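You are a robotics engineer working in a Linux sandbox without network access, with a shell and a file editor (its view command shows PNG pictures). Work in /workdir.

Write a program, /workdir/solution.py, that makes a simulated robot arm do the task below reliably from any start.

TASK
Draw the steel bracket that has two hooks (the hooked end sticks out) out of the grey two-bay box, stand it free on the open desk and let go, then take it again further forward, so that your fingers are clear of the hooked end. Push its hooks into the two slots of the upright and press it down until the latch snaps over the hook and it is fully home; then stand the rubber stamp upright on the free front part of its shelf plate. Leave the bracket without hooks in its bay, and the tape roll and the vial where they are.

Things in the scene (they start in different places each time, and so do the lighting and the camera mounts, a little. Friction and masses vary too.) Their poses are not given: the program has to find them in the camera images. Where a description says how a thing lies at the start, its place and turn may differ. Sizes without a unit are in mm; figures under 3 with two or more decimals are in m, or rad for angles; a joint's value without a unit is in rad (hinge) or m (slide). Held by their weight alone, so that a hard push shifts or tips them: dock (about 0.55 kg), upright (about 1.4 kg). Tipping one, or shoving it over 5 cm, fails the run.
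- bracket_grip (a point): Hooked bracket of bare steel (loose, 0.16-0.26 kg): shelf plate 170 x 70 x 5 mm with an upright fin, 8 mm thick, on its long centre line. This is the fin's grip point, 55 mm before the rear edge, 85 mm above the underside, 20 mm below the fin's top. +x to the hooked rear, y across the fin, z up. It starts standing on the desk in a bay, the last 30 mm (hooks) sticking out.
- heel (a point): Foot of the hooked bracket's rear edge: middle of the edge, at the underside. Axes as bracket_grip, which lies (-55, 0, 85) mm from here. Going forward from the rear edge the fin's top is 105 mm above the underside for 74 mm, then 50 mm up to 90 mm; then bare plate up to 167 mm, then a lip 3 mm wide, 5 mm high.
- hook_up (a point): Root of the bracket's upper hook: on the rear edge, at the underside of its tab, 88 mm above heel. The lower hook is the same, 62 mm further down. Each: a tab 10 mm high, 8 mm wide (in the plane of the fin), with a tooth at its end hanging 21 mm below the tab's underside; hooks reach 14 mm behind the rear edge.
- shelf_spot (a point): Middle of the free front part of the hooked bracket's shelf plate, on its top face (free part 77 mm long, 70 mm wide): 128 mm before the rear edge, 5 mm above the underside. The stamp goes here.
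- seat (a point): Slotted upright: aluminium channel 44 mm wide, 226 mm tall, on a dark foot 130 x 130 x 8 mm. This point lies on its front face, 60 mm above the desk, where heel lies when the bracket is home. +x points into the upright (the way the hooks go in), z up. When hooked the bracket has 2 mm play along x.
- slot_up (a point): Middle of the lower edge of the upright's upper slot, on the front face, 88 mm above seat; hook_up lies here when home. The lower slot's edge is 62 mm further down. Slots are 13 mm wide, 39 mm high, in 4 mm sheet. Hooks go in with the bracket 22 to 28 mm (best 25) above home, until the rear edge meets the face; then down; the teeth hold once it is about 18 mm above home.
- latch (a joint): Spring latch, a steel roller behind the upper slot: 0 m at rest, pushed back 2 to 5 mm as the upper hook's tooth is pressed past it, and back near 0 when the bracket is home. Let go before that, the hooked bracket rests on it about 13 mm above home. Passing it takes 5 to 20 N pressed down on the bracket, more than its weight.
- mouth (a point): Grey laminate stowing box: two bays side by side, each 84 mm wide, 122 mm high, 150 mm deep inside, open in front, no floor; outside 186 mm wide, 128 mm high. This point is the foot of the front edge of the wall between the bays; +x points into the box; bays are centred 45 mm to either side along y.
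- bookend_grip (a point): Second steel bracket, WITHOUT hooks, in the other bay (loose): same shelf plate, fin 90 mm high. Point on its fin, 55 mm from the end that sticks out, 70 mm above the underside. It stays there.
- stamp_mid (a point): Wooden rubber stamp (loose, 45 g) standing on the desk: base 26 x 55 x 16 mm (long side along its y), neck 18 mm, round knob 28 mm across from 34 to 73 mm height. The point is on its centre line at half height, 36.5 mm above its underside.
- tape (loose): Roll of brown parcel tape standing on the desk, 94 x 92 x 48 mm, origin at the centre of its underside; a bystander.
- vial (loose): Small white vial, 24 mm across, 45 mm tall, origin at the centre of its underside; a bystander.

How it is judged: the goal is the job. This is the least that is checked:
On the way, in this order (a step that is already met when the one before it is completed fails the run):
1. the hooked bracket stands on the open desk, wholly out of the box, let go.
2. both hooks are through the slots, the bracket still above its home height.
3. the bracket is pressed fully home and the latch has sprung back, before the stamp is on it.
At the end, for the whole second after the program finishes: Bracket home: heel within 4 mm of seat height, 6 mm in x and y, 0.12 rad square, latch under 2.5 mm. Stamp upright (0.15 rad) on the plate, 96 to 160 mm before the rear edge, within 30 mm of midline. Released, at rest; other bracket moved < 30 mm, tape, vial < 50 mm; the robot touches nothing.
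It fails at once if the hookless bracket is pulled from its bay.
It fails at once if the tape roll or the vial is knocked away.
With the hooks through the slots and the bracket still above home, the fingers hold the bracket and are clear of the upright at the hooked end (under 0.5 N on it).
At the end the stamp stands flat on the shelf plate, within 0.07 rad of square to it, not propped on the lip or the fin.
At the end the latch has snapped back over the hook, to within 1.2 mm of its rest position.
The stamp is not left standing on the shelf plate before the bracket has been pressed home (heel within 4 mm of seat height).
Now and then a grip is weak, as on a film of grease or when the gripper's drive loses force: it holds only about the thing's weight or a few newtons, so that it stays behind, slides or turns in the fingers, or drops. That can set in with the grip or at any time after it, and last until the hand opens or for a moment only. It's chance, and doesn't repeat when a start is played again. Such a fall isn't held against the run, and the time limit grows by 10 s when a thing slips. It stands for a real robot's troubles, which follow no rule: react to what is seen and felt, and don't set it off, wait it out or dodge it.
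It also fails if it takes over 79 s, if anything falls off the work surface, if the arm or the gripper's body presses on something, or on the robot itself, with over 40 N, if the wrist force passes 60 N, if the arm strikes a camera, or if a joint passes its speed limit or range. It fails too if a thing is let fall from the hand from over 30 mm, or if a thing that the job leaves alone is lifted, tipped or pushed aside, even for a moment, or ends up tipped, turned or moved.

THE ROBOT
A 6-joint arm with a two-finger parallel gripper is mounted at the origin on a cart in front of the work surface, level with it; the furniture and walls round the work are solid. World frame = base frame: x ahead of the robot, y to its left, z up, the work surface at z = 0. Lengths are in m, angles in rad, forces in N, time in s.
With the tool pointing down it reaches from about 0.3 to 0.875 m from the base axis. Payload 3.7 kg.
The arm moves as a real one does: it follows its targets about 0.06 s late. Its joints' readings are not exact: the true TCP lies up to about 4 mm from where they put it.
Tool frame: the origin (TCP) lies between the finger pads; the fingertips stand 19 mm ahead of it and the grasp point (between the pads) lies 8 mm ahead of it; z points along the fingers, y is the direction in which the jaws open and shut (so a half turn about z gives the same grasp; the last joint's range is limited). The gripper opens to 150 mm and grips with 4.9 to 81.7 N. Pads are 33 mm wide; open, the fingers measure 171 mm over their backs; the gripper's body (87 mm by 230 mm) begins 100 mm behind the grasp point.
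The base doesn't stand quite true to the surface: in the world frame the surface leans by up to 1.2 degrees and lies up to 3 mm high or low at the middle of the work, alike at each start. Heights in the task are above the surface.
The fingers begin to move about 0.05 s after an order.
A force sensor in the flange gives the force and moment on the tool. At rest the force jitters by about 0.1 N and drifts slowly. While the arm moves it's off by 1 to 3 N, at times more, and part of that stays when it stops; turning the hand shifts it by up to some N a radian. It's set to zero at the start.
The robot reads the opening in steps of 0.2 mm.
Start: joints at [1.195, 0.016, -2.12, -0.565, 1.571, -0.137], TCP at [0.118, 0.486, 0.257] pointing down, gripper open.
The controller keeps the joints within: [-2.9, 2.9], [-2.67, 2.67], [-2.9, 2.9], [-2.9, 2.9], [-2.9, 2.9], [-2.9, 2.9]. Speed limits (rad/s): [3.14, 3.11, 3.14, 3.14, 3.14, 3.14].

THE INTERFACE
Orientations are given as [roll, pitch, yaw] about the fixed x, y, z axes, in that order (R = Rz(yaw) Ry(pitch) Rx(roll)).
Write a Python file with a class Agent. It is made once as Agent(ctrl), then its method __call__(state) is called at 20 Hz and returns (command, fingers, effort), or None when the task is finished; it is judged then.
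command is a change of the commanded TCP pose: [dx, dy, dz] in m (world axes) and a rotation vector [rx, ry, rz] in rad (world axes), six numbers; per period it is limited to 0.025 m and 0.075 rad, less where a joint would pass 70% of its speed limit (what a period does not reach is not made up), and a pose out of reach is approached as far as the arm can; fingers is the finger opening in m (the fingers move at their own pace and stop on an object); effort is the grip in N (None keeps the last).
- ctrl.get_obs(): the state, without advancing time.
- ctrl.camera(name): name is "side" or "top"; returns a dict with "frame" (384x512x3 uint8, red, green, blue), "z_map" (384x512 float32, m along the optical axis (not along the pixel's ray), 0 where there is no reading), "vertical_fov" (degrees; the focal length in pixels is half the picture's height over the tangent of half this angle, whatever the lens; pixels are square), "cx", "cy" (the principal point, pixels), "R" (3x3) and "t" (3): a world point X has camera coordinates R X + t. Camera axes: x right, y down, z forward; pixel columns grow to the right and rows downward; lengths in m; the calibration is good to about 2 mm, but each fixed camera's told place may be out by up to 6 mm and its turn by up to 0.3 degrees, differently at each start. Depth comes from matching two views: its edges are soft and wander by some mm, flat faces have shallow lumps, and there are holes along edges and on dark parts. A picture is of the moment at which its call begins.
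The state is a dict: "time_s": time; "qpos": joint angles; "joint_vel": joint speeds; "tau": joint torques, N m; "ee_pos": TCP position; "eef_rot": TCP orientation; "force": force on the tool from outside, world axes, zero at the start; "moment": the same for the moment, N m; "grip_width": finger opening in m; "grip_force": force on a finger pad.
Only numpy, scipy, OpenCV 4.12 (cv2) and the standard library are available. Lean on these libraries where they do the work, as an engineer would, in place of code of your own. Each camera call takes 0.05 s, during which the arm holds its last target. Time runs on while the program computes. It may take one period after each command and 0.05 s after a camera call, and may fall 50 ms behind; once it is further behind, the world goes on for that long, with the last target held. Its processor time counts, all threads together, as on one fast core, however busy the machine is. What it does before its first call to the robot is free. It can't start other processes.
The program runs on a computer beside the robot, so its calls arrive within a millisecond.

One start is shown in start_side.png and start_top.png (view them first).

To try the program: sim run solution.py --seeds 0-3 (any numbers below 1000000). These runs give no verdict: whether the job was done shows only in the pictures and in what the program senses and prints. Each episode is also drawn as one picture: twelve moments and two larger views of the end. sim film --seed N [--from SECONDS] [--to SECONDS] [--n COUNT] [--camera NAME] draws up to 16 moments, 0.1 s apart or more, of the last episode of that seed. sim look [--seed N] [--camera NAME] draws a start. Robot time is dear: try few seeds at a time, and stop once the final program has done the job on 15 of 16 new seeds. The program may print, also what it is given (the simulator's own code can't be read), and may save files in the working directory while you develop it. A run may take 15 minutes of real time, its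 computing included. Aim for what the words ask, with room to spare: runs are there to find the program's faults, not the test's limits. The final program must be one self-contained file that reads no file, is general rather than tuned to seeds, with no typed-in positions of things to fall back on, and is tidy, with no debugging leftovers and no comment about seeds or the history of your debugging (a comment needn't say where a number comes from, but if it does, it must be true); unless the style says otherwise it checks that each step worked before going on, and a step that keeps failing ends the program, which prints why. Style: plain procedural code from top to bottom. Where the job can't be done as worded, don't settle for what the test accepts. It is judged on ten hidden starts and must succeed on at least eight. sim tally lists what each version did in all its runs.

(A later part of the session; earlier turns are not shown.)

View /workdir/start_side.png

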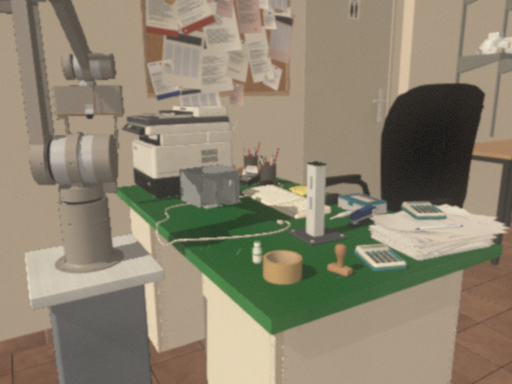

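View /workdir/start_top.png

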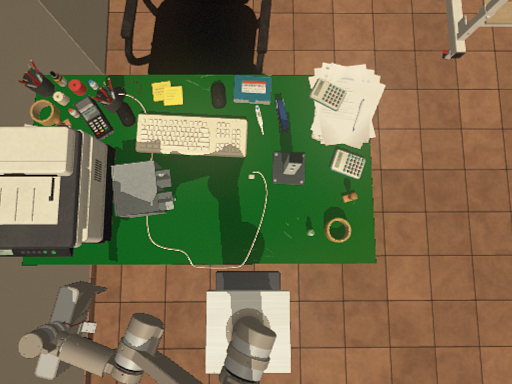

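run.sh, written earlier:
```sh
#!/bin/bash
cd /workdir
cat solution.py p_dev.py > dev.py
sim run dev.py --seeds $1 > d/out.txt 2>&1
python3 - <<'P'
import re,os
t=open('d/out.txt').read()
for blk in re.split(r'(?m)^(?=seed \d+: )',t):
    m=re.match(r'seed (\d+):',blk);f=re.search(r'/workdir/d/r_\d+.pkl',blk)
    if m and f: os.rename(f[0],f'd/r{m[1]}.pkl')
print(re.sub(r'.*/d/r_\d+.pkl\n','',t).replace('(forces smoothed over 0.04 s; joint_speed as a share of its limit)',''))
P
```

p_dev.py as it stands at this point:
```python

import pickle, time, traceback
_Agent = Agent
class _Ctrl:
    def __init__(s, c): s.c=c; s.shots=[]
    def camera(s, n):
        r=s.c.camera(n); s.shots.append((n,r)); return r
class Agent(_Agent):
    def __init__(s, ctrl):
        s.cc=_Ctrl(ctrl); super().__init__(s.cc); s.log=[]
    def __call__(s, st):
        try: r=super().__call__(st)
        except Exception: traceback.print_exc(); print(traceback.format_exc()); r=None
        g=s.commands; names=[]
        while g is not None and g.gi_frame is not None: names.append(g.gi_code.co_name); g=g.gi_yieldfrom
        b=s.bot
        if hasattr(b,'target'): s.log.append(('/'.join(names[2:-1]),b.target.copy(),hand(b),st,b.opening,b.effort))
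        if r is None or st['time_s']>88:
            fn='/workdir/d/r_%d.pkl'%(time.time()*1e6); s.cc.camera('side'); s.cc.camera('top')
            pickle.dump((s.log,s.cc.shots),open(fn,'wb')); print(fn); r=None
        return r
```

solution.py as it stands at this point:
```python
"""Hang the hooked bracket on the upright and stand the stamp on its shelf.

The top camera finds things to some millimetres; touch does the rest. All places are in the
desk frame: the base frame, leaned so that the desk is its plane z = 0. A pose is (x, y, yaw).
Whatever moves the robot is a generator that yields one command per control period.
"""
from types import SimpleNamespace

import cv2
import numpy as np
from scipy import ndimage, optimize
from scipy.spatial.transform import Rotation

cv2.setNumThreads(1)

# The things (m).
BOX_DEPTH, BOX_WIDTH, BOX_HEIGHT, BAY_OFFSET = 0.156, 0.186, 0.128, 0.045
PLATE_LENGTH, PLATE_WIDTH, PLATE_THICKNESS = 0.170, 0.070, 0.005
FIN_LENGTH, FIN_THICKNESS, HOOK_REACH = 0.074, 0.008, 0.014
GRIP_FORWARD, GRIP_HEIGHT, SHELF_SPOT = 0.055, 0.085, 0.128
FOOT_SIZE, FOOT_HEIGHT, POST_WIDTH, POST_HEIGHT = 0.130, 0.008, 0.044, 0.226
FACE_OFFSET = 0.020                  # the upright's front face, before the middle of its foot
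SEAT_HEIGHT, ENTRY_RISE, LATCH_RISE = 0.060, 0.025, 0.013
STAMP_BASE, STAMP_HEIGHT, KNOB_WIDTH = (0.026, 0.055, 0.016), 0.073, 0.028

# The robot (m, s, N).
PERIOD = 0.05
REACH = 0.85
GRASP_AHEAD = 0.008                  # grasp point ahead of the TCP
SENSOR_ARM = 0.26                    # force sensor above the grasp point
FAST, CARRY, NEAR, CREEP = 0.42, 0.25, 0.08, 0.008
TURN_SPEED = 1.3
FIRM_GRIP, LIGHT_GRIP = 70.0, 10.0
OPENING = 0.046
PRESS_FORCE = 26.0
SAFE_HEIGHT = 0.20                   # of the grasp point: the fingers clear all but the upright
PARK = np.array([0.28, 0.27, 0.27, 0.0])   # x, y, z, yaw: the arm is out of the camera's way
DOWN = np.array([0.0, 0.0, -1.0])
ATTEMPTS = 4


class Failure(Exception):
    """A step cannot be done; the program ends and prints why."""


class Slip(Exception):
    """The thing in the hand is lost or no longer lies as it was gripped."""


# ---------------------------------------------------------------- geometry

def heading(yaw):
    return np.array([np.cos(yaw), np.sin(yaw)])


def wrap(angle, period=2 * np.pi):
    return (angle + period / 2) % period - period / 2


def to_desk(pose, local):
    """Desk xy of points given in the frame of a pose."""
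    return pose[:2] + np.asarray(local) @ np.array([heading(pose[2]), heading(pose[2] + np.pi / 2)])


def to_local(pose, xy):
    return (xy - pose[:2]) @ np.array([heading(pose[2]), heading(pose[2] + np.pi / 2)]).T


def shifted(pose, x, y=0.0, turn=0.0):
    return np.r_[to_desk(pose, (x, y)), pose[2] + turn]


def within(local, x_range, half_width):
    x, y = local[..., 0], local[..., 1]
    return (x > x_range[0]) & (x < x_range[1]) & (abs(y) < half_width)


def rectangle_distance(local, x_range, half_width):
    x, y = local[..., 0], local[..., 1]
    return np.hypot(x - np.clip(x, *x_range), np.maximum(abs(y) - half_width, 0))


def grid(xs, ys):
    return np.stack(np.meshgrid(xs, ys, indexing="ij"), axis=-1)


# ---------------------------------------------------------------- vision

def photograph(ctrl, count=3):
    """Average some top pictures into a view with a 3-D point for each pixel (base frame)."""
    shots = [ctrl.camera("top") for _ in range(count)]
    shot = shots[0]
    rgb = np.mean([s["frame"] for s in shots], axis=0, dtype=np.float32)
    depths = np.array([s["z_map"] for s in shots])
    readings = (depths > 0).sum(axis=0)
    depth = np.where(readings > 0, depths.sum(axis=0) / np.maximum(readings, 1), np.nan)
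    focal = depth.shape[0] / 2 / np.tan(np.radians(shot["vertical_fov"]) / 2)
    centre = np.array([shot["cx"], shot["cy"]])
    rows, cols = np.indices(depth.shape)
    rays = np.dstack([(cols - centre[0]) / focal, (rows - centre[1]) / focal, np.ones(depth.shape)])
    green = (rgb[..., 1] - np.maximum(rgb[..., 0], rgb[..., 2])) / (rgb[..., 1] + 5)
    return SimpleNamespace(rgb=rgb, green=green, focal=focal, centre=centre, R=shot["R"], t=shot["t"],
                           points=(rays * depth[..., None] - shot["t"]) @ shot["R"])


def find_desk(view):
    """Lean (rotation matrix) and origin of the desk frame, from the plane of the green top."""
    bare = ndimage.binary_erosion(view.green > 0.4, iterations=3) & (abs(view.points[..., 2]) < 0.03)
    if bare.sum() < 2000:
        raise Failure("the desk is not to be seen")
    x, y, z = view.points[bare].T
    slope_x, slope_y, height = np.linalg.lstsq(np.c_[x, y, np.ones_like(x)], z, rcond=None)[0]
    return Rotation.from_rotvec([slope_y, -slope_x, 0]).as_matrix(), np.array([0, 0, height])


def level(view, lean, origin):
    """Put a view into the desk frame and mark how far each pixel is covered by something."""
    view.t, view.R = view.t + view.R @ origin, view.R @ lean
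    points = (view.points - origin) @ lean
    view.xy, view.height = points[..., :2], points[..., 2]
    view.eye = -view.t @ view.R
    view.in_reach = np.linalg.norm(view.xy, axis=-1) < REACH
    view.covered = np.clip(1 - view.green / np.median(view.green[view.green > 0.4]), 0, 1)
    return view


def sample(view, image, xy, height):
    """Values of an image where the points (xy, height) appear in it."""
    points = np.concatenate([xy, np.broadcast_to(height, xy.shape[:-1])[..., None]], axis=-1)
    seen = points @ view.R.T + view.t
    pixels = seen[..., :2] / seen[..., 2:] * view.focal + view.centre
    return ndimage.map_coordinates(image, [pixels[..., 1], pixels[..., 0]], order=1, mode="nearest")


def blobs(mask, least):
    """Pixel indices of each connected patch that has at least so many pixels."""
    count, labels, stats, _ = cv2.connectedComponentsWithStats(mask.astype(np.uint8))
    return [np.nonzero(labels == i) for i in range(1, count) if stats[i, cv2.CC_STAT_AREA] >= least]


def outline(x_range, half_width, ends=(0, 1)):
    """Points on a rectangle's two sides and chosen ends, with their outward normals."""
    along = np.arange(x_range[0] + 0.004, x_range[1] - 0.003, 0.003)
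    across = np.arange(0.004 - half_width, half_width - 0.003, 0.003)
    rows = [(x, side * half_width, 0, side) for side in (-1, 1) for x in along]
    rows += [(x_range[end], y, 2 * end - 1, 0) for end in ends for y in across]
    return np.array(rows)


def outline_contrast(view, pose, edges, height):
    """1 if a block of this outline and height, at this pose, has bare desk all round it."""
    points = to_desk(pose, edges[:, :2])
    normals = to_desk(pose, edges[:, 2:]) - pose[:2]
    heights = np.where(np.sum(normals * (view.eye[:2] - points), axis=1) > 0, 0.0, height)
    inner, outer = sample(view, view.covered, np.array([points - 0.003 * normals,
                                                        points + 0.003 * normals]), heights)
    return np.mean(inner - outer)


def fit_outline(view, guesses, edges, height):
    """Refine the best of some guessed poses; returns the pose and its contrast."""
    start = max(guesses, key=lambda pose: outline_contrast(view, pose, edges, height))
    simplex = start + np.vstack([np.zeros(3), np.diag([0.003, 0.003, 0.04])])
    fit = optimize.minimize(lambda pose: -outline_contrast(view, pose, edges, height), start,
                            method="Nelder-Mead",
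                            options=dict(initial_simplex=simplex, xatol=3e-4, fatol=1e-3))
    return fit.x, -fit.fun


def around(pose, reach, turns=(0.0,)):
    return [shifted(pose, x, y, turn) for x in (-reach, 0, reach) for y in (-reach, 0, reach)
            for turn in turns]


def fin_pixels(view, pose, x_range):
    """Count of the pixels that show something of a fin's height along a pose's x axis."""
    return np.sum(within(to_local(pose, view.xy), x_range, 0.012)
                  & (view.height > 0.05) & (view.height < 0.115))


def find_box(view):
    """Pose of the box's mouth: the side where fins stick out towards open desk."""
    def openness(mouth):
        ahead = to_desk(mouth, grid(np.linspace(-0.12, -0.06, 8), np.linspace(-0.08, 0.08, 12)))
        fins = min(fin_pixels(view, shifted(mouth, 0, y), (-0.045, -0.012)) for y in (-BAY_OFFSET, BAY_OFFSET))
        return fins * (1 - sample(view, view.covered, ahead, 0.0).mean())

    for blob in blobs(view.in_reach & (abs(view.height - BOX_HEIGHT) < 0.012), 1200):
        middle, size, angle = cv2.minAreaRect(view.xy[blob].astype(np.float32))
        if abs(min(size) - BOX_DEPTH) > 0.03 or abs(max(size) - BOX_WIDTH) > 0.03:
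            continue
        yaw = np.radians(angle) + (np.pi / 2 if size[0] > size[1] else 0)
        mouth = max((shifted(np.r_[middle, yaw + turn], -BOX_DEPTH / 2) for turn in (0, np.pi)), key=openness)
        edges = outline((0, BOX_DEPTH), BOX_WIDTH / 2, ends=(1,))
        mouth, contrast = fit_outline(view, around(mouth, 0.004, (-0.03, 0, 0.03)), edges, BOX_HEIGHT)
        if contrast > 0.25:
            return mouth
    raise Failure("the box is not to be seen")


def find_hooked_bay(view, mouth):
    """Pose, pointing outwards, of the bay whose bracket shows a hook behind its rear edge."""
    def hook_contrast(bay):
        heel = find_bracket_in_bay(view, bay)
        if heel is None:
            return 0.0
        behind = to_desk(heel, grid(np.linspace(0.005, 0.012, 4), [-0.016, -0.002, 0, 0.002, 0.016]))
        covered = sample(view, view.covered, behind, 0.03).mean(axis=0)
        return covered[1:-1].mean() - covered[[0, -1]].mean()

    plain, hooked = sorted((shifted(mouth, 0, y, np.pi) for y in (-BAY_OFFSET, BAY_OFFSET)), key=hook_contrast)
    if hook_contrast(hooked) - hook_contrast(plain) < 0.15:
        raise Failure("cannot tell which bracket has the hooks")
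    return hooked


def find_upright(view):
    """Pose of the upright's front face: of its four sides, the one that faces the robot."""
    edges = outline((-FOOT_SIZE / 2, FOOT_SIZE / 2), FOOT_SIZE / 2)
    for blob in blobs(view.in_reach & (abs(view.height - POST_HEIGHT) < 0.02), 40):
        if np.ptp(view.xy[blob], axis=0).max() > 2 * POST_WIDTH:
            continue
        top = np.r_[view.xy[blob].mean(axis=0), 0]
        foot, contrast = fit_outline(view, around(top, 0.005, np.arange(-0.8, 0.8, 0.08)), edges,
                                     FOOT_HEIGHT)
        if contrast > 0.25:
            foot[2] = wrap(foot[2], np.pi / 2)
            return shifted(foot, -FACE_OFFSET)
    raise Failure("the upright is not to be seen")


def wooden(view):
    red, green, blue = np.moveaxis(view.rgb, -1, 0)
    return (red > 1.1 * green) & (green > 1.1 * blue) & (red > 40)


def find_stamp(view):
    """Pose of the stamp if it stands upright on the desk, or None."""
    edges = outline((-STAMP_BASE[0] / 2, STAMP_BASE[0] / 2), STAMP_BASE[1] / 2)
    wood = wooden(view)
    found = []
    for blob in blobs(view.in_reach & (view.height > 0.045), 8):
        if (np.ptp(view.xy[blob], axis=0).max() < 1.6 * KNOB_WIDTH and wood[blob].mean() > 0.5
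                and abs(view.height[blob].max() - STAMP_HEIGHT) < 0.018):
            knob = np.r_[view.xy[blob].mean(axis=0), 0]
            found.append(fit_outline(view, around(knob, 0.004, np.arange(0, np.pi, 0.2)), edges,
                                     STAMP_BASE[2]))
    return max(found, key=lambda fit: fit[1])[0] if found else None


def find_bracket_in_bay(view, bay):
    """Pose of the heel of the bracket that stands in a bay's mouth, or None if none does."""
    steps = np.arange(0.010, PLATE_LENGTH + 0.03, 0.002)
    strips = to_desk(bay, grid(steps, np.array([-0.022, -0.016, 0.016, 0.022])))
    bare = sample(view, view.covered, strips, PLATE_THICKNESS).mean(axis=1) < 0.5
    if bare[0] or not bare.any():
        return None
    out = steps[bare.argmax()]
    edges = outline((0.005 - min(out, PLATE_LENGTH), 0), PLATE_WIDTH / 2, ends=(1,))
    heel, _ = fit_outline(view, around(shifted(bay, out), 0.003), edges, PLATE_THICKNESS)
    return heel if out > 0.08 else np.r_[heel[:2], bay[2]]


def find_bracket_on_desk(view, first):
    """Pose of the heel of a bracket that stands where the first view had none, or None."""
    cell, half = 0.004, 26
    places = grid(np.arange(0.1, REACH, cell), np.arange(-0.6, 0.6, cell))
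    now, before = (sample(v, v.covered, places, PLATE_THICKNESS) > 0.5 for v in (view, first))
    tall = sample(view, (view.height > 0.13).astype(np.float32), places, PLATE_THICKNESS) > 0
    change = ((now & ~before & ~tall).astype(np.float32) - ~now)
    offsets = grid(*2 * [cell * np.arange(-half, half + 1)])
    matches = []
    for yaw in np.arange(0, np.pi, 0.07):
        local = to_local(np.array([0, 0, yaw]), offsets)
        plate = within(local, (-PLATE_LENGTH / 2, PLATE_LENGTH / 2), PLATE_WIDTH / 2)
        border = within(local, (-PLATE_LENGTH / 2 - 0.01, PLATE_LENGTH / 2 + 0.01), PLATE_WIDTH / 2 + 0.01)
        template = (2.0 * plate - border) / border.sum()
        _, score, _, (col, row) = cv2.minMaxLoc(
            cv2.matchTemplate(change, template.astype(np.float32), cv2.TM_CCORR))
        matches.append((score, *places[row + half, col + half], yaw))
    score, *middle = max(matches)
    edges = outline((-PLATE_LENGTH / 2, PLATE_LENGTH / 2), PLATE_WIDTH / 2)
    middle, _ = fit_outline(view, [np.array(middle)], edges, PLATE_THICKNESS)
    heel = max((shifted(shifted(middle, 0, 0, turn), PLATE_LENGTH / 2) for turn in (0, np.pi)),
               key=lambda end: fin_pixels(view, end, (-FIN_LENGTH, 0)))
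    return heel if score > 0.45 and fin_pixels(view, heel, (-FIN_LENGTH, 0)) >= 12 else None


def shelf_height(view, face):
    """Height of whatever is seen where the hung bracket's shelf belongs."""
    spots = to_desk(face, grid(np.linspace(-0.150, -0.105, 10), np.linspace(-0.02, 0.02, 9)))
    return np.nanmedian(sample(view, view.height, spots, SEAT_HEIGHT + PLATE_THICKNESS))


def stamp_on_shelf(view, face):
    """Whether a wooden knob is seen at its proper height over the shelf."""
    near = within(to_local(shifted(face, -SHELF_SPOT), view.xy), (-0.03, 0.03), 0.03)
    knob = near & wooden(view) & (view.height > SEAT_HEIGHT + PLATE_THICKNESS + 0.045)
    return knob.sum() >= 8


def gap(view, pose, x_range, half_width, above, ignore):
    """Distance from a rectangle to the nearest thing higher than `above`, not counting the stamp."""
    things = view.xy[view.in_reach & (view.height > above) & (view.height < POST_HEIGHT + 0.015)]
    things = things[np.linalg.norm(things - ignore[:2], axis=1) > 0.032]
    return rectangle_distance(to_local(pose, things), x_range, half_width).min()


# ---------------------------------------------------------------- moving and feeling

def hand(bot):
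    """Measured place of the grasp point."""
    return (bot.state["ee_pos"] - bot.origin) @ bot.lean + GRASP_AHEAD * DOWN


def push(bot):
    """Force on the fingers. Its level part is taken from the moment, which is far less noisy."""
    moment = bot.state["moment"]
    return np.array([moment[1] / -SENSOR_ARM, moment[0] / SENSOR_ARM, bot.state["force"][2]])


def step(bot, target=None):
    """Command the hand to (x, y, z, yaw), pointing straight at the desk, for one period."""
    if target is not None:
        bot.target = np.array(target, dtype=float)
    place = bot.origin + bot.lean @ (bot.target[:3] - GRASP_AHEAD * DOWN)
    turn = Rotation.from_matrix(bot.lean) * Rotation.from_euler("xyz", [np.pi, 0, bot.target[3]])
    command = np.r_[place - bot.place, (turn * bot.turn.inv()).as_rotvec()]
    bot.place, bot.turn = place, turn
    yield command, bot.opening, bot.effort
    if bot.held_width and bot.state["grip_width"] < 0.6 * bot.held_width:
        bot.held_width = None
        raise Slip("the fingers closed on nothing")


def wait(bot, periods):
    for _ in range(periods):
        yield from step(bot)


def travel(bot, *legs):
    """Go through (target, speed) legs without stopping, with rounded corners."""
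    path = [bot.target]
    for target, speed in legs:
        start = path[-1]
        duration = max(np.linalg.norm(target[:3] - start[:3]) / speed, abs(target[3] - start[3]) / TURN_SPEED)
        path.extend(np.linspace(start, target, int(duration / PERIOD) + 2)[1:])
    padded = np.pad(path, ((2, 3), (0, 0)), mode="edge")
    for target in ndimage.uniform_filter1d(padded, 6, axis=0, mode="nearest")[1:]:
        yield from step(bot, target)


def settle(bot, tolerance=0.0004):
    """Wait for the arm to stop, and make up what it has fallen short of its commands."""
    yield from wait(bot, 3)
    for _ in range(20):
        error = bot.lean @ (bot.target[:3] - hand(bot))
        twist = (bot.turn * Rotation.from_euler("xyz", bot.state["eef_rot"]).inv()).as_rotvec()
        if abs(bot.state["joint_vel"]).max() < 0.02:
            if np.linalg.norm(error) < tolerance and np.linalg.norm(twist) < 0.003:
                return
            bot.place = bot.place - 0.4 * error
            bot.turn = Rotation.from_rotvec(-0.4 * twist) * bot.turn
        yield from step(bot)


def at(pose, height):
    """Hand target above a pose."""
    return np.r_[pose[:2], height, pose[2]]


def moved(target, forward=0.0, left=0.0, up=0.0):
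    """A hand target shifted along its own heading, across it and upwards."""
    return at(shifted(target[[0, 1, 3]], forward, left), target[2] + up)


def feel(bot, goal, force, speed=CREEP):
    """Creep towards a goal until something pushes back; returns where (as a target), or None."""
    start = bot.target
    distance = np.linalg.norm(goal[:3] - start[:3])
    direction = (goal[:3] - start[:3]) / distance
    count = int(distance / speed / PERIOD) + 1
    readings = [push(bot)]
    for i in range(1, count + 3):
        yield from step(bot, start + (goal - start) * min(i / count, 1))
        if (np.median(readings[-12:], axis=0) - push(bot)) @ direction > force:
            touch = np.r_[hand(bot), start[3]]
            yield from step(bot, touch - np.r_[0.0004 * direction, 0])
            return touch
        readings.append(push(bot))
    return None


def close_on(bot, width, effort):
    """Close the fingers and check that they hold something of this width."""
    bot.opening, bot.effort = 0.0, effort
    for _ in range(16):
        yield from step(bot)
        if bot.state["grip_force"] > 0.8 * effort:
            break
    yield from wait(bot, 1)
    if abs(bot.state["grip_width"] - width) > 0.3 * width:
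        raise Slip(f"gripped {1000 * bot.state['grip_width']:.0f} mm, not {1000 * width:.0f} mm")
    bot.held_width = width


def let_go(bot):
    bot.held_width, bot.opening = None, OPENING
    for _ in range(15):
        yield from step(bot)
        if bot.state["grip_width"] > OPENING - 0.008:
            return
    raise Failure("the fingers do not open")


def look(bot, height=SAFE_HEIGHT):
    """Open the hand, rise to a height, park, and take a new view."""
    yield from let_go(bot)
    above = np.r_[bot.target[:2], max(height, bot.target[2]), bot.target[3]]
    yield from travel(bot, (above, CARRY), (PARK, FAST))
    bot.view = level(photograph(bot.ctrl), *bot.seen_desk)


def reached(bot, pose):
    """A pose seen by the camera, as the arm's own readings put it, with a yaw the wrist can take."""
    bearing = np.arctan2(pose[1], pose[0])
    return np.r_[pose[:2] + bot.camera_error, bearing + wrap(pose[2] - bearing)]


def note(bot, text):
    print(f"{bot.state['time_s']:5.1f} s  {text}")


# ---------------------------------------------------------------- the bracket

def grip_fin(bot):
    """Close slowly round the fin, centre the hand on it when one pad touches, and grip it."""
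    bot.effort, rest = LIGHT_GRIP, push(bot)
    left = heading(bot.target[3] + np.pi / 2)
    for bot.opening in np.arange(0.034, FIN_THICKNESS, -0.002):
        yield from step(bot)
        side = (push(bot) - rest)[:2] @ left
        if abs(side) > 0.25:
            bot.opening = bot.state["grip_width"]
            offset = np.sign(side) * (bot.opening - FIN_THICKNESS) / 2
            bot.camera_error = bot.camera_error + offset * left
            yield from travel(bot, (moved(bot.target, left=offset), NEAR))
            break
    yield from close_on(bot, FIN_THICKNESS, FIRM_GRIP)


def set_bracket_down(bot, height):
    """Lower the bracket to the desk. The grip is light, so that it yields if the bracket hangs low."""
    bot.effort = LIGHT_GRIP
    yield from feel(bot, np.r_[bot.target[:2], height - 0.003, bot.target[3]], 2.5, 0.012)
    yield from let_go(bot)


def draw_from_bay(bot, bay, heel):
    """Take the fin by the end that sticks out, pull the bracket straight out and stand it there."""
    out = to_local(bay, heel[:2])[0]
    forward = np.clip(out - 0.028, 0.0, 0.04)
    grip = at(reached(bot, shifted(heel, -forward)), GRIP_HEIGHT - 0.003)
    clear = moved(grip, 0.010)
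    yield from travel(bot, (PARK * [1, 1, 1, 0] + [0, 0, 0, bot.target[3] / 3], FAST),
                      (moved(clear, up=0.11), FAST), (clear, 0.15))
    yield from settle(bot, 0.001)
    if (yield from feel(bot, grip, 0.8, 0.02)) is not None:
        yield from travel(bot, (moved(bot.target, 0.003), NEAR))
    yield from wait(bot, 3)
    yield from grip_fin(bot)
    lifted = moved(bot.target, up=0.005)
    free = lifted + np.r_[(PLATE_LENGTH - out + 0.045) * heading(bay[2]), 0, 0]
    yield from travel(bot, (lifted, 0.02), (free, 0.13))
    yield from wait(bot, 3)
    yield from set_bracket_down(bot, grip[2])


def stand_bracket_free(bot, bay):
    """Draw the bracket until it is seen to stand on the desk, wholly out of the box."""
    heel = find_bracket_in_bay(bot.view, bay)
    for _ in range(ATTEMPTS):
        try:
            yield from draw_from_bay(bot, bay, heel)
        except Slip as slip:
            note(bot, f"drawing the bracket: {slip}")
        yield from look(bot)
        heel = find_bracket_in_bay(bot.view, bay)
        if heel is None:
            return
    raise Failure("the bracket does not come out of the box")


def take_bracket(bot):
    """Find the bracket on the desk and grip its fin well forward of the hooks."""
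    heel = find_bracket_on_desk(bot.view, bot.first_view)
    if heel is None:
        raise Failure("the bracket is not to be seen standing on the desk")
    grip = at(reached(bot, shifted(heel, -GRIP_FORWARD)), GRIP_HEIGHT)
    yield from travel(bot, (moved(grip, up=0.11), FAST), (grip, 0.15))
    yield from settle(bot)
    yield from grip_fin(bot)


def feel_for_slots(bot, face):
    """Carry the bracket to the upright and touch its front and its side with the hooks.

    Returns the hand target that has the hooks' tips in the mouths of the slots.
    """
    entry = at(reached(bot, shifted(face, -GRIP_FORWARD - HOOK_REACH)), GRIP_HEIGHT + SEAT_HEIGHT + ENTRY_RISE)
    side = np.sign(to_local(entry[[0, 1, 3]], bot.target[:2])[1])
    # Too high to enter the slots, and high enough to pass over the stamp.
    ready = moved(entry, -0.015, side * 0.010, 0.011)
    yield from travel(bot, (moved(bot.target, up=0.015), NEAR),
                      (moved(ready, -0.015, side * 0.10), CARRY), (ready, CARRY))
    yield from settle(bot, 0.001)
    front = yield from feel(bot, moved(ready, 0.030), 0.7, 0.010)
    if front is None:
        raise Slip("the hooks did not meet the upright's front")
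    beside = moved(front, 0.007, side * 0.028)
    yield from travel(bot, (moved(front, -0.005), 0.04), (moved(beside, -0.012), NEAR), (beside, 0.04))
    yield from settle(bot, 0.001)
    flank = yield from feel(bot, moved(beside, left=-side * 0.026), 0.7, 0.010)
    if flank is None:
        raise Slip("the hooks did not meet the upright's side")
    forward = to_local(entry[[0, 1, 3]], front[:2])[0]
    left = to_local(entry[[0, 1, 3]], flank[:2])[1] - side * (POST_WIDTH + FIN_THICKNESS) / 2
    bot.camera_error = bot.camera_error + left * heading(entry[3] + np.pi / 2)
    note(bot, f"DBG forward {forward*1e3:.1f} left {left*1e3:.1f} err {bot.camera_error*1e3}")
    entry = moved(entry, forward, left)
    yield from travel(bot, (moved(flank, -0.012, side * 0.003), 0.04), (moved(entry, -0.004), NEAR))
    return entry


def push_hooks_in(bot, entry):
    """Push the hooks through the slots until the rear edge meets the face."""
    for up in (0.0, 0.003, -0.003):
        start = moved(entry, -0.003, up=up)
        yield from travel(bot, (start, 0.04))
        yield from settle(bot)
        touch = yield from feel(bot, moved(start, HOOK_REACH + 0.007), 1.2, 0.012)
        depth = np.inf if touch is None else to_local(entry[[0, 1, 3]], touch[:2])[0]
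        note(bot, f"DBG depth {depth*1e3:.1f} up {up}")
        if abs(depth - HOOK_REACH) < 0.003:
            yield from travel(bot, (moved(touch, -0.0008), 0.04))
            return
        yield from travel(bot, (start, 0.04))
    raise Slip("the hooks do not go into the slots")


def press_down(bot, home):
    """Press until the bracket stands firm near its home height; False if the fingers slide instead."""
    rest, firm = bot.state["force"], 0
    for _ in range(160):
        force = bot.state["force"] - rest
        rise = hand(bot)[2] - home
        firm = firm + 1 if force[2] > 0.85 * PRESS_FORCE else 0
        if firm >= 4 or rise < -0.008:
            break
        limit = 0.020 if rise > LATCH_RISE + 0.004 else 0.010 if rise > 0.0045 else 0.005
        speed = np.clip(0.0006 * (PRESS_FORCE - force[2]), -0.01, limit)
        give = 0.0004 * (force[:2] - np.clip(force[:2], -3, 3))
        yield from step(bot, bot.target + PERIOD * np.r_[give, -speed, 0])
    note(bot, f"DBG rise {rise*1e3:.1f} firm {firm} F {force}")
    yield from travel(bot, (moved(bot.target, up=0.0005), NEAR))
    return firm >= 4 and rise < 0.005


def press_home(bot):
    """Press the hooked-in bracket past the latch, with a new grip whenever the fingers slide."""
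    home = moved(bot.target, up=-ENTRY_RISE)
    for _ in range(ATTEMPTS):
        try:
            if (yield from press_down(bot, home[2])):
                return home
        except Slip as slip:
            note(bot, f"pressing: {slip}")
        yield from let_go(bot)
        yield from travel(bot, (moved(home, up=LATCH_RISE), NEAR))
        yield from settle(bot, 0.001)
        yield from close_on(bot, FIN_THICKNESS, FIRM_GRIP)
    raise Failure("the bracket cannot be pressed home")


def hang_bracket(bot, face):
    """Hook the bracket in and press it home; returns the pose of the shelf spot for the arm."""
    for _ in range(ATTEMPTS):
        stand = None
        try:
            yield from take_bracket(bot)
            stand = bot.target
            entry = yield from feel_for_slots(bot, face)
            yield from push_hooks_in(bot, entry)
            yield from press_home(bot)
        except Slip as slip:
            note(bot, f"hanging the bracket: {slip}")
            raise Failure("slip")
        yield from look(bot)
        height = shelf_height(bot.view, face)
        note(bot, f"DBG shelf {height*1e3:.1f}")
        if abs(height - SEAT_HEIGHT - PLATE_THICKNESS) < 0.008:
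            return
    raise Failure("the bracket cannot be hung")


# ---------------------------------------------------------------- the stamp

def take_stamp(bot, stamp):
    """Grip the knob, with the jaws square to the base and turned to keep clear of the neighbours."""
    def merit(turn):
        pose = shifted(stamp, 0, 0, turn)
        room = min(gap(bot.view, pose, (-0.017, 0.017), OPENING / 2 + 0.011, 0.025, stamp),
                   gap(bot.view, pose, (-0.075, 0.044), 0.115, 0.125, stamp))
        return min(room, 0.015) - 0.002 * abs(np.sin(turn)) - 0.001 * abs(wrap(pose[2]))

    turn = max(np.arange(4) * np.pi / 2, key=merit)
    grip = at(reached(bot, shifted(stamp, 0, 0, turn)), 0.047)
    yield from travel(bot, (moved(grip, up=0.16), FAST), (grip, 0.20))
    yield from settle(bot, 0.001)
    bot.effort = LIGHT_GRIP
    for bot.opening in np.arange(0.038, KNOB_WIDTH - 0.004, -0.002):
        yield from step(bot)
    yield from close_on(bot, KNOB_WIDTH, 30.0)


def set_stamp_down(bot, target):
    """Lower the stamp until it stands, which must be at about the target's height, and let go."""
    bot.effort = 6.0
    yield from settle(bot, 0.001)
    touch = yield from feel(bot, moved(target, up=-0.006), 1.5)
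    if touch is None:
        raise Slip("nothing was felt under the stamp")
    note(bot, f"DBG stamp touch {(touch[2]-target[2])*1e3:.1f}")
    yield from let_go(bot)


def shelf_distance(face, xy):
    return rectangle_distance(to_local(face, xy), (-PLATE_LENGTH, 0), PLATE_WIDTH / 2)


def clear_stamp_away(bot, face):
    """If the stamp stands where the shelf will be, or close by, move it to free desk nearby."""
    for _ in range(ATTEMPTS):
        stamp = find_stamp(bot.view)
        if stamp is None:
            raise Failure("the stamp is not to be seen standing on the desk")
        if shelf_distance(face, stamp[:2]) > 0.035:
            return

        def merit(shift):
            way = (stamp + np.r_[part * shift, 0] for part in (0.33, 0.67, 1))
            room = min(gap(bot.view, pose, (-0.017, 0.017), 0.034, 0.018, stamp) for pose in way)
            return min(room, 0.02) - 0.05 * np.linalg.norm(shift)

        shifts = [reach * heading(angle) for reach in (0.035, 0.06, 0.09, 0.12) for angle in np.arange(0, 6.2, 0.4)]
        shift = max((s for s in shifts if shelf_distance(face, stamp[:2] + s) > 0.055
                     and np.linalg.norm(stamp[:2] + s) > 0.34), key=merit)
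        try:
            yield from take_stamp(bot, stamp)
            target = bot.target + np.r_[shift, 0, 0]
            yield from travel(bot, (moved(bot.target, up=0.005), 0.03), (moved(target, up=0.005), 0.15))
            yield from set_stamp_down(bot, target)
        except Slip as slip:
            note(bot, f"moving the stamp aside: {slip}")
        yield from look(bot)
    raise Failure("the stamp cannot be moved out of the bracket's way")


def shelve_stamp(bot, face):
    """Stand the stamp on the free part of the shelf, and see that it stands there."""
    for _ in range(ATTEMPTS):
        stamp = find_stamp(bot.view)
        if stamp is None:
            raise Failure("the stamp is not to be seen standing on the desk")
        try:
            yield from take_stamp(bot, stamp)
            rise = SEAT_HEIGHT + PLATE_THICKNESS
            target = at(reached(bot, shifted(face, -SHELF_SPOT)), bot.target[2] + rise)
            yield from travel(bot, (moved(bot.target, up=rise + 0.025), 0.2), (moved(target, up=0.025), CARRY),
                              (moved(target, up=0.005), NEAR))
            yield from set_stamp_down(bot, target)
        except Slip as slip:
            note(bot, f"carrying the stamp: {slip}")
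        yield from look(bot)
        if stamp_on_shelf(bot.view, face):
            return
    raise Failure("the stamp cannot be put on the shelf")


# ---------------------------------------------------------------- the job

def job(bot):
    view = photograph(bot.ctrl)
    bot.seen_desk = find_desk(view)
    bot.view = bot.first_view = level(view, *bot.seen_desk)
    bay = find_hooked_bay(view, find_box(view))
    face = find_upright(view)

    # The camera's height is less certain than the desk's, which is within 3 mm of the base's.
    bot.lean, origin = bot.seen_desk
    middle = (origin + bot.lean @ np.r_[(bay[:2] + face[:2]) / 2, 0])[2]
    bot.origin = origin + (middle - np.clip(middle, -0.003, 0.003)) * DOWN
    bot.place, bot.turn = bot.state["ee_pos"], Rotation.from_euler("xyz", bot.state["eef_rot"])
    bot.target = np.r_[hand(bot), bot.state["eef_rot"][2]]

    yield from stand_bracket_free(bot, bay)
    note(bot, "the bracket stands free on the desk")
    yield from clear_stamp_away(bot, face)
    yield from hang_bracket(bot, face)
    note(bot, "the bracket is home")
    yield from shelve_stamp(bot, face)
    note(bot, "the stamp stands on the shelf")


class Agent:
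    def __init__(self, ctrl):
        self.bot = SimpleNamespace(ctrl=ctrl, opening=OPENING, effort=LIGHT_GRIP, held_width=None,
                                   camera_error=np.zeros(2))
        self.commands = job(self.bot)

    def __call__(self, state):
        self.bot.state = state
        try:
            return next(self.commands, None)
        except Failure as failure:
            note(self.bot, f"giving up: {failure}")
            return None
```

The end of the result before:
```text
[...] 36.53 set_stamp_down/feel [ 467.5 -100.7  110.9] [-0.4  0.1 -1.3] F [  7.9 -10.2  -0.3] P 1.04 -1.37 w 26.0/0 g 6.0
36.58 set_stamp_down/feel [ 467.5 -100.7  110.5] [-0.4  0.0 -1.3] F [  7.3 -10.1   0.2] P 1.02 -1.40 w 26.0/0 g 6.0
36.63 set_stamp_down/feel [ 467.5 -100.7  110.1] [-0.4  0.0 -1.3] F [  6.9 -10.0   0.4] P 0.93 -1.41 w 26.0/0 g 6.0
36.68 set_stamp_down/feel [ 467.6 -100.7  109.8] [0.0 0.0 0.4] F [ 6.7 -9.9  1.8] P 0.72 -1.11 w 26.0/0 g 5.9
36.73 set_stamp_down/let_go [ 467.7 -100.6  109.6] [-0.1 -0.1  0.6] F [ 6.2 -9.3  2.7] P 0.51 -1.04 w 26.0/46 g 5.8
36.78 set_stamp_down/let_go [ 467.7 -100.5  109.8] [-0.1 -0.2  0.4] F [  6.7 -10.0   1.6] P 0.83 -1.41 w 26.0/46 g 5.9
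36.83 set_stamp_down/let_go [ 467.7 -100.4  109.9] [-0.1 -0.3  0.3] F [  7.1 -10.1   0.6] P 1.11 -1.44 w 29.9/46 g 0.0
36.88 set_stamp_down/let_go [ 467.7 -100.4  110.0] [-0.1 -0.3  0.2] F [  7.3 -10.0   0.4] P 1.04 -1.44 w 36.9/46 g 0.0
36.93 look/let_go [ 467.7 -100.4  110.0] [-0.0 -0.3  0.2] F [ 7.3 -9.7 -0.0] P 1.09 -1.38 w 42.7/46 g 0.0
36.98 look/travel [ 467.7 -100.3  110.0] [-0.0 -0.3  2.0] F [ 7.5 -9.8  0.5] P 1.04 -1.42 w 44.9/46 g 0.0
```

```bash
cd /workdir; python3 - <<'E'
s=open('p_mot.py').read()
s=s.replace("if abs(side) > 0.25:",'if bot.state["grip_force"] > 0.03 and abs(side) > 0.1:')
a=s.index('def press_down');b=s.index('# ---------------------------------------------------------------- the stamp')
s=s[:a]+'''def press_down(bot, travel_home):
    """Press until the bracket stands firm; returns how far the hand went, or None if the fingers slide."""
    rest, start, firm = bot.state["force"], hand(bot)[2], 0
    for _ in range(160):
        force = bot.state["force"] - rest
        left = travel_home - (start - hand(bot)[2])
        firm = firm + 1 if force[2] > 0.85 * PRESS_FORCE else 0
        if firm >= 4 or left < (-0.005 if force[2] < 12 else -0.012):
            break
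        speed = np.clip(0.0009 * (PRESS_FORCE - force[2]), -0.01, 0.020 if left > LATCH_RISE + 0.004 else 0.010)
        give = 0.0004 * (force[:2] - np.clip(force[:2], -3, 3))
        yield from step(bot, bot.target + PERIOD * np.r_[give, -speed, 0])
    note(bot, f"DBG left {left*1e3:.1f} firm {firm} F {force}")
    yield from travel(bot, (np.r_[hand(bot), bot.target[3]], NEAR))
    return travel_home - left if firm >= 4 else None


def hook_in_and_press(bot, face):
    """With the bracket in the hand: find the slots, hook it in and press it home."""
    entry = yield from feel_for_slots(bot, face)
    yield from push_hooks_in(bot, entry)
    home = moved(bot.target, up=-ENTRY_RISE)
    went = yield from press_down(bot, ENTRY_RISE)
    if went is not None and went < 0.006:
        yield from travel(bot, (moved(entry, HOOK_REACH - 0.001), 0.04))
        raise Slip("the teeth sit on the edges of the slots")
    if went is None or went < ENTRY_RISE - 0.006:
        yield from let_go(bot)
        yield from press_again(bot, home)


def press_again(bot, grip):
    """Take a new grip on the bracket that hangs in the slots, and press it home."""
    for _ in range(ATTEMPTS):
        note(bot, "pressing with a new grip")
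        yield from travel(bot, (moved(grip, up=0.006), NEAR))
        yield from settle(bot, 0.001)
        yield from close_on(bot, FIN_THICKNESS, FIRM_GRIP)
        went = yield from press_down(bot, LATCH_RISE)
        yield from let_go(bot)
        if went is not None:
            return
    raise Failure("the bracket cannot be pressed home")


def put_back(bot, face, stand):
    """Take the bracket away from the upright and stand it on the open desk again."""
    away = bot.target - np.r_[0.02 * heading(face[2]), 0, 0]
    if (yield from feel(bot, away, 2.5, 0.025)) is not None:
        return
    high = max(away[2], stand[2] + 0.035)
    yield from travel(bot, (np.r_[away[:2], high, away[3]], NEAR), (np.r_[stand[:2], high, stand[3]], CARRY),
                      (moved(stand, up=0.035), 0.15))
    yield from wait(bot, 3)
    yield from set_bracket_down(bot, stand[2], 0.025)


def hang_bracket(bot, face):
    """Work on the bracket, from wherever it is seen to be, until it is seen to be home."""
    stand, pressed = None, False
    for _ in range(ATTEMPTS + 1):
        rise = shelf_height(bot.view, face) - SEAT_HEIGHT - PLATE_THICKNESS
        note(bot, f"DBG shelf {rise*1e3:.1f}")
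        if pressed and abs(rise) < 0.008:
            return
        try:
            if rise > -0.012:
                grip = at(reached(bot, shifted(face, -GRIP_FORWARD)), SEAT_HEIGHT + GRIP_HEIGHT)
                yield from travel(bot, (np.r_[grip[:2], PARK[2], grip[3]], FAST), (moved(grip, up=0.006), 0.15))
                yield from press_again(bot, grip)
                pressed = True
            else:
                heel = yield from take_bracket(bot)
                stand = bot.target if stand is None else stand
                if rectangle_distance(to_local(face, heel[:2]), (-0.05, 0.09), FOOT_SIZE / 2) < PLATE_WIDTH / 2:
                    raise Slip("it stands on the upright's foot")
                yield from hook_in_and_press(bot, face)
                pressed = True
        except Slip as slip:
            note(bot, f"hanging the bracket: {slip}")
            if bot.held_width:
                with suppress(Slip):
                    yield from put_back(bot, face, stand)
        yield from look(bot)
    raise Failure("the bracket cannot be hung")


'''+s[b:]
s=s.replace("def set_bracket_down(bot, height):","def set_bracket_down(bot, height, speed=0.012):").replace("2.5, 0.012)\n    yield from let_go","2.5, speed)\n    yield from let_go")
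s=s.replace('''    yield from settle(bot)
    yield from grip_fin(bot)
''','''    yield from settle(bot)
    yield from grip_fin(bot)
    return heel
''')
s=s.replace('''    grip = at(reached(bot, shifted(heel, -GRIP_FORWARD)), GRIP_HEIGHT)
''','''    grip = at(reached(bot, shifted(heel, -GRIP_FORWARD)), GRIP_HEIGHT)
    if gap(bot.view, shifted(heel, -GRIP_FORWARD), *BODY, 0.17) < 0.004:
        raise Failure("the bracket stands too close to the upright to be gripped")
''')
s=s.replace("gap(bot.view, pose, (-0.075, 0.044), 0.115, 0.125, stamp)","gap(bot.view, pose, *BODY, 0.125)")
open('p_mot.py','w').write(s)
s=open('p_vis.py').read()
s=s.replace('''above, ignore):
    """Distance from a rectangle to the nearest thing higher than `above`, not counting the stamp."""''','''above, stamp=None):
    """Distance from a rectangle to the nearest thing higher than `above`, not counting the stamp."""''')
s=s.replace('''    things = things[np.linalg.norm(things - ignore[:2], axis=1) > 0.032]
''','''    if stamp is not None:
        things = things[np.linalg.norm(things - stamp[:2], axis=1) > 0.032]
''')
open('p_vis.py','w').write(s)
s=open('p_head.py').read()
s=s.replace("from types","from contextlib import suppress\nfrom types").replace("FAST, CARRY","BODY = (-0.075, 0.044), 0.115        # the gripper's body from above: x range, half width\nFAST, CARRY")
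open('p_head.py','w').write(s)
s=open('p_dev.py').read()
s=s.replace("print(fn); r=None","print(fn); r=None; s.weak()")
s+='''    def weak(s):
        on=None
        for i,(n,t,h,st,o,e) in enumerate(s.log):
            w=i>6 and all(l[4]==0 and l[5]==e for l in s.log[i-6:i+1]) and st['grip_force']<.85*e
            if w and on is None: on=(st['time_s'],n,st['grip_force'],e)
            if not w and on is not None: print('WEAK',on,'until %.2f'%st['time_s'],n); on=None
'''
open('p_dev.py','w').write(s)
E
cat p_head.py p_vis.py p_mot.py > solution.py; ./run.sh 1-5; ./run.sh 36
```

```text
seed 1: ran (89.44 s, 0.14 s of it while the program computed)
  peaks : {'wrist_N': 11.59, 'joint_speed': 0.48}
  printed:
     10.4 s  the bracket stands free on the desk
     10.4 s  DBG shelf -65.6
     19.9 s  DBG forward -4.4 left 11.5 err [ 2.53774667 11.16507543]
     22.5 s  DBG depth 7.4 up 0.0
     24.6 s  DBG depth 7.6 up 0.003
     27.1 s  DBG depth 7.5 up -0.003
     27.6 s  hanging the bracket: the hooks do not go into the slots
     34.6 s  DBG shelf -65.9
     44.9 s  DBG forward -5.2 left 2.6 err [ 2.07392373 13.75315659]
     46.7 s  DBG depth 0.1 up 0.0
     47.9 s  DBG depth -0.1 up 0.003
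     49.3 s  DBG depth -0.1 up -0.003
     49.7 s  hanging the bracket: the hooks do not go into the slots
     56.3 s  DBG shelf -65.7
     65.9 s  DBG forward -12.4 left 0.7 err [ 4.5715479  14.37749059]
     68.1 s  DBG depth 0.9 up 0.0
     69.6 s  DBG depth 0.6 up 0.003
     70.9 s  DBG depth 0.5 up -0.003
     71.3 s  hanging the bracket: the hooks do not go into the slots
     78.3 s  DBG shelf -65.8
     87.5 s  DBG forward -14.0 left 0.2 err [ 4.52860109 14.61712911]
    WEAK (39.4917, 'hook_in_and_press/feel_for_slots/travel', 24.882869124412537, 70.0) until 39.59 hook_in_and_press/feel_for_slots/travel
seed 2: ran (40.13 s, 0.12 s of it while the program computed)
  peaks : {'wrist_N': 23.54, 'joint_speed': 0.51}
  printed:
     10.8 s  the bracket stands free on the desk
     10.8 s  DBG shelf -64.0
     21.1 s  DBG forward -11.4 left -3.8 err [-4.14432959 -3.1387393 ]
     24.2 s  DBG depth 13.8 up 0.0
     27.1 s  DBG left 1.2 firm 4 F [-8.72138359  2.19539419 23.65169338]
     29.4 s  DBG shelf -2.6
     29.4 s  the bracket is home
     36.6 s  DBG stamp touch -3.4
     38.6 s  the stamp stands on the shelf
seed 3: ran (39.68 s, 0.13 s of it while the program computed)
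  peaks : {'wrist_N': 23.91, 'joint_speed': 0.46}
  printed:
     10.6 s  the bracket stands free on the desk
     10.6 s  DBG shelf -63.3
     21.3 s  DBG forward -2.1 left 2.6 err [-0.09445215  2.6088439 ]
     24.2 s  DBG depth 13.7 up 0.0
     27.1 s  DBG left 1.6 firm 4 F [-7.74082865  1.54123053 24.17693277]
     29.4 s  DBG shelf -1.0
     29.4 s  the bracket is home
     36.1 s  DBG stamp touch -3.0
     38.1 s  the stamp stands on the shelf
    WEAK (33.0333, 'travel', 24.00522260428943, 30.0) until 34.53 set_stamp_down/settle/wait
seed 4: ran (41.17 s, 0.17 s of it while the program computed)
  peaks : {'wrist_N': 28.46, 'joint_speed': 0.47}
  printed:
     10.8 s  the bracket stands free on the desk
     10.8 s  DBG shelf -62.8
     20.6 s  DBG forward -6.4 left -3.2 err [ 4.96002063 -3.89036571]
     23.7 s  DBG depth 14.0 up 0.0
     26.6 s  DBG left -5.2 firm 0 F [ 2.64185289 -0.642287    0.66685419]
     27.2 s  pressing with a new grip
     28.8 s  DBG left 12.6 firm 4 F [-6.52366558  2.21320435 24.05106435]
     31.3 s  DBG shelf -0.9
     31.3 s  the bracket is home
     37.6 s  DBG stamp touch -2.0
     39.6 s  the stamp stands on the shelf
    WEAK (5.75, 'draw_from_bay/travel', 42.2190121965923, 70.0) until 7.80 draw_from_bay/set_bracket_down/feel
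    WEAK (28.0167, 'hook_in_and_press/press_again/close_on', 0.0, 70.0) until 28.07 hook_in_and_press/press_again/close_on/wait
seed 5: ran (46.86 s, 0.16 s of it while the program computed)
  peaks : {'wrist_N': 22.45, 'joint_speed': 0.53}
  printed:
     10.6 s  the bracket stands free on the desk
     15.7 s  DBG stamp touch 0.4
     18.0 s  DBG shelf -67.0
     28.7 s  DBG forward -4.6 left -2.3 err [-0.17887334 -2.27707377]
     31.7 s  DBG depth 13.9 up 0.0
     34.7 s  DBG left 1.8 firm 4 F [-5.75211856  2.57040897 23.62754387]
     37.1 s  DBG shelf -4.8
     37.1 s  the bracket is home
     43.3 s  carrying the stamp: nothing was felt under the stamp
     45.3 s  the stamp stands on the shelf
seed 1 drawn, picture: /workdir/pics/film_65_1.png
seed 2 drawn, picture: /workdir/pics/film_65_2.png
seed 3 drawn, picture: /workdir/pics/film_65_3.png
seed 4 drawn, picture: /workdir/pics/film_65_4.png
seed 5 drawn, picture: /workdir/pics/film_65_5.png
5 run

seed 36: ran (44.17 s, 0.27 s of it while the program computed)
  peaks : {'wrist_N': 23.03, 'joint_speed': 0.57}
  printed:
     10.3 s  the bracket stands free on the desk
     15.3 s  DBG stamp touch 0.7
     17.5 s  DBG shelf -64.2
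     26.4 s  DBG forward -8.8 left -0.9 err [6.41773721 0.0258331 ]
     29.5 s  DBG depth 13.9 up 0.0
     32.4 s  DBG left 0.4 firm 4 F [-8.79411928  2.16449599 23.3460805 ]
     34.8 s  DBG shelf -1.9
     34.8 s  the bracket is home
     40.5 s  DBG stamp touch -1.8
     42.6 s  the stamp stands on the shelf
seed 36 drawn, picture: /workdir/pics/film_66_36.png
1 run
```

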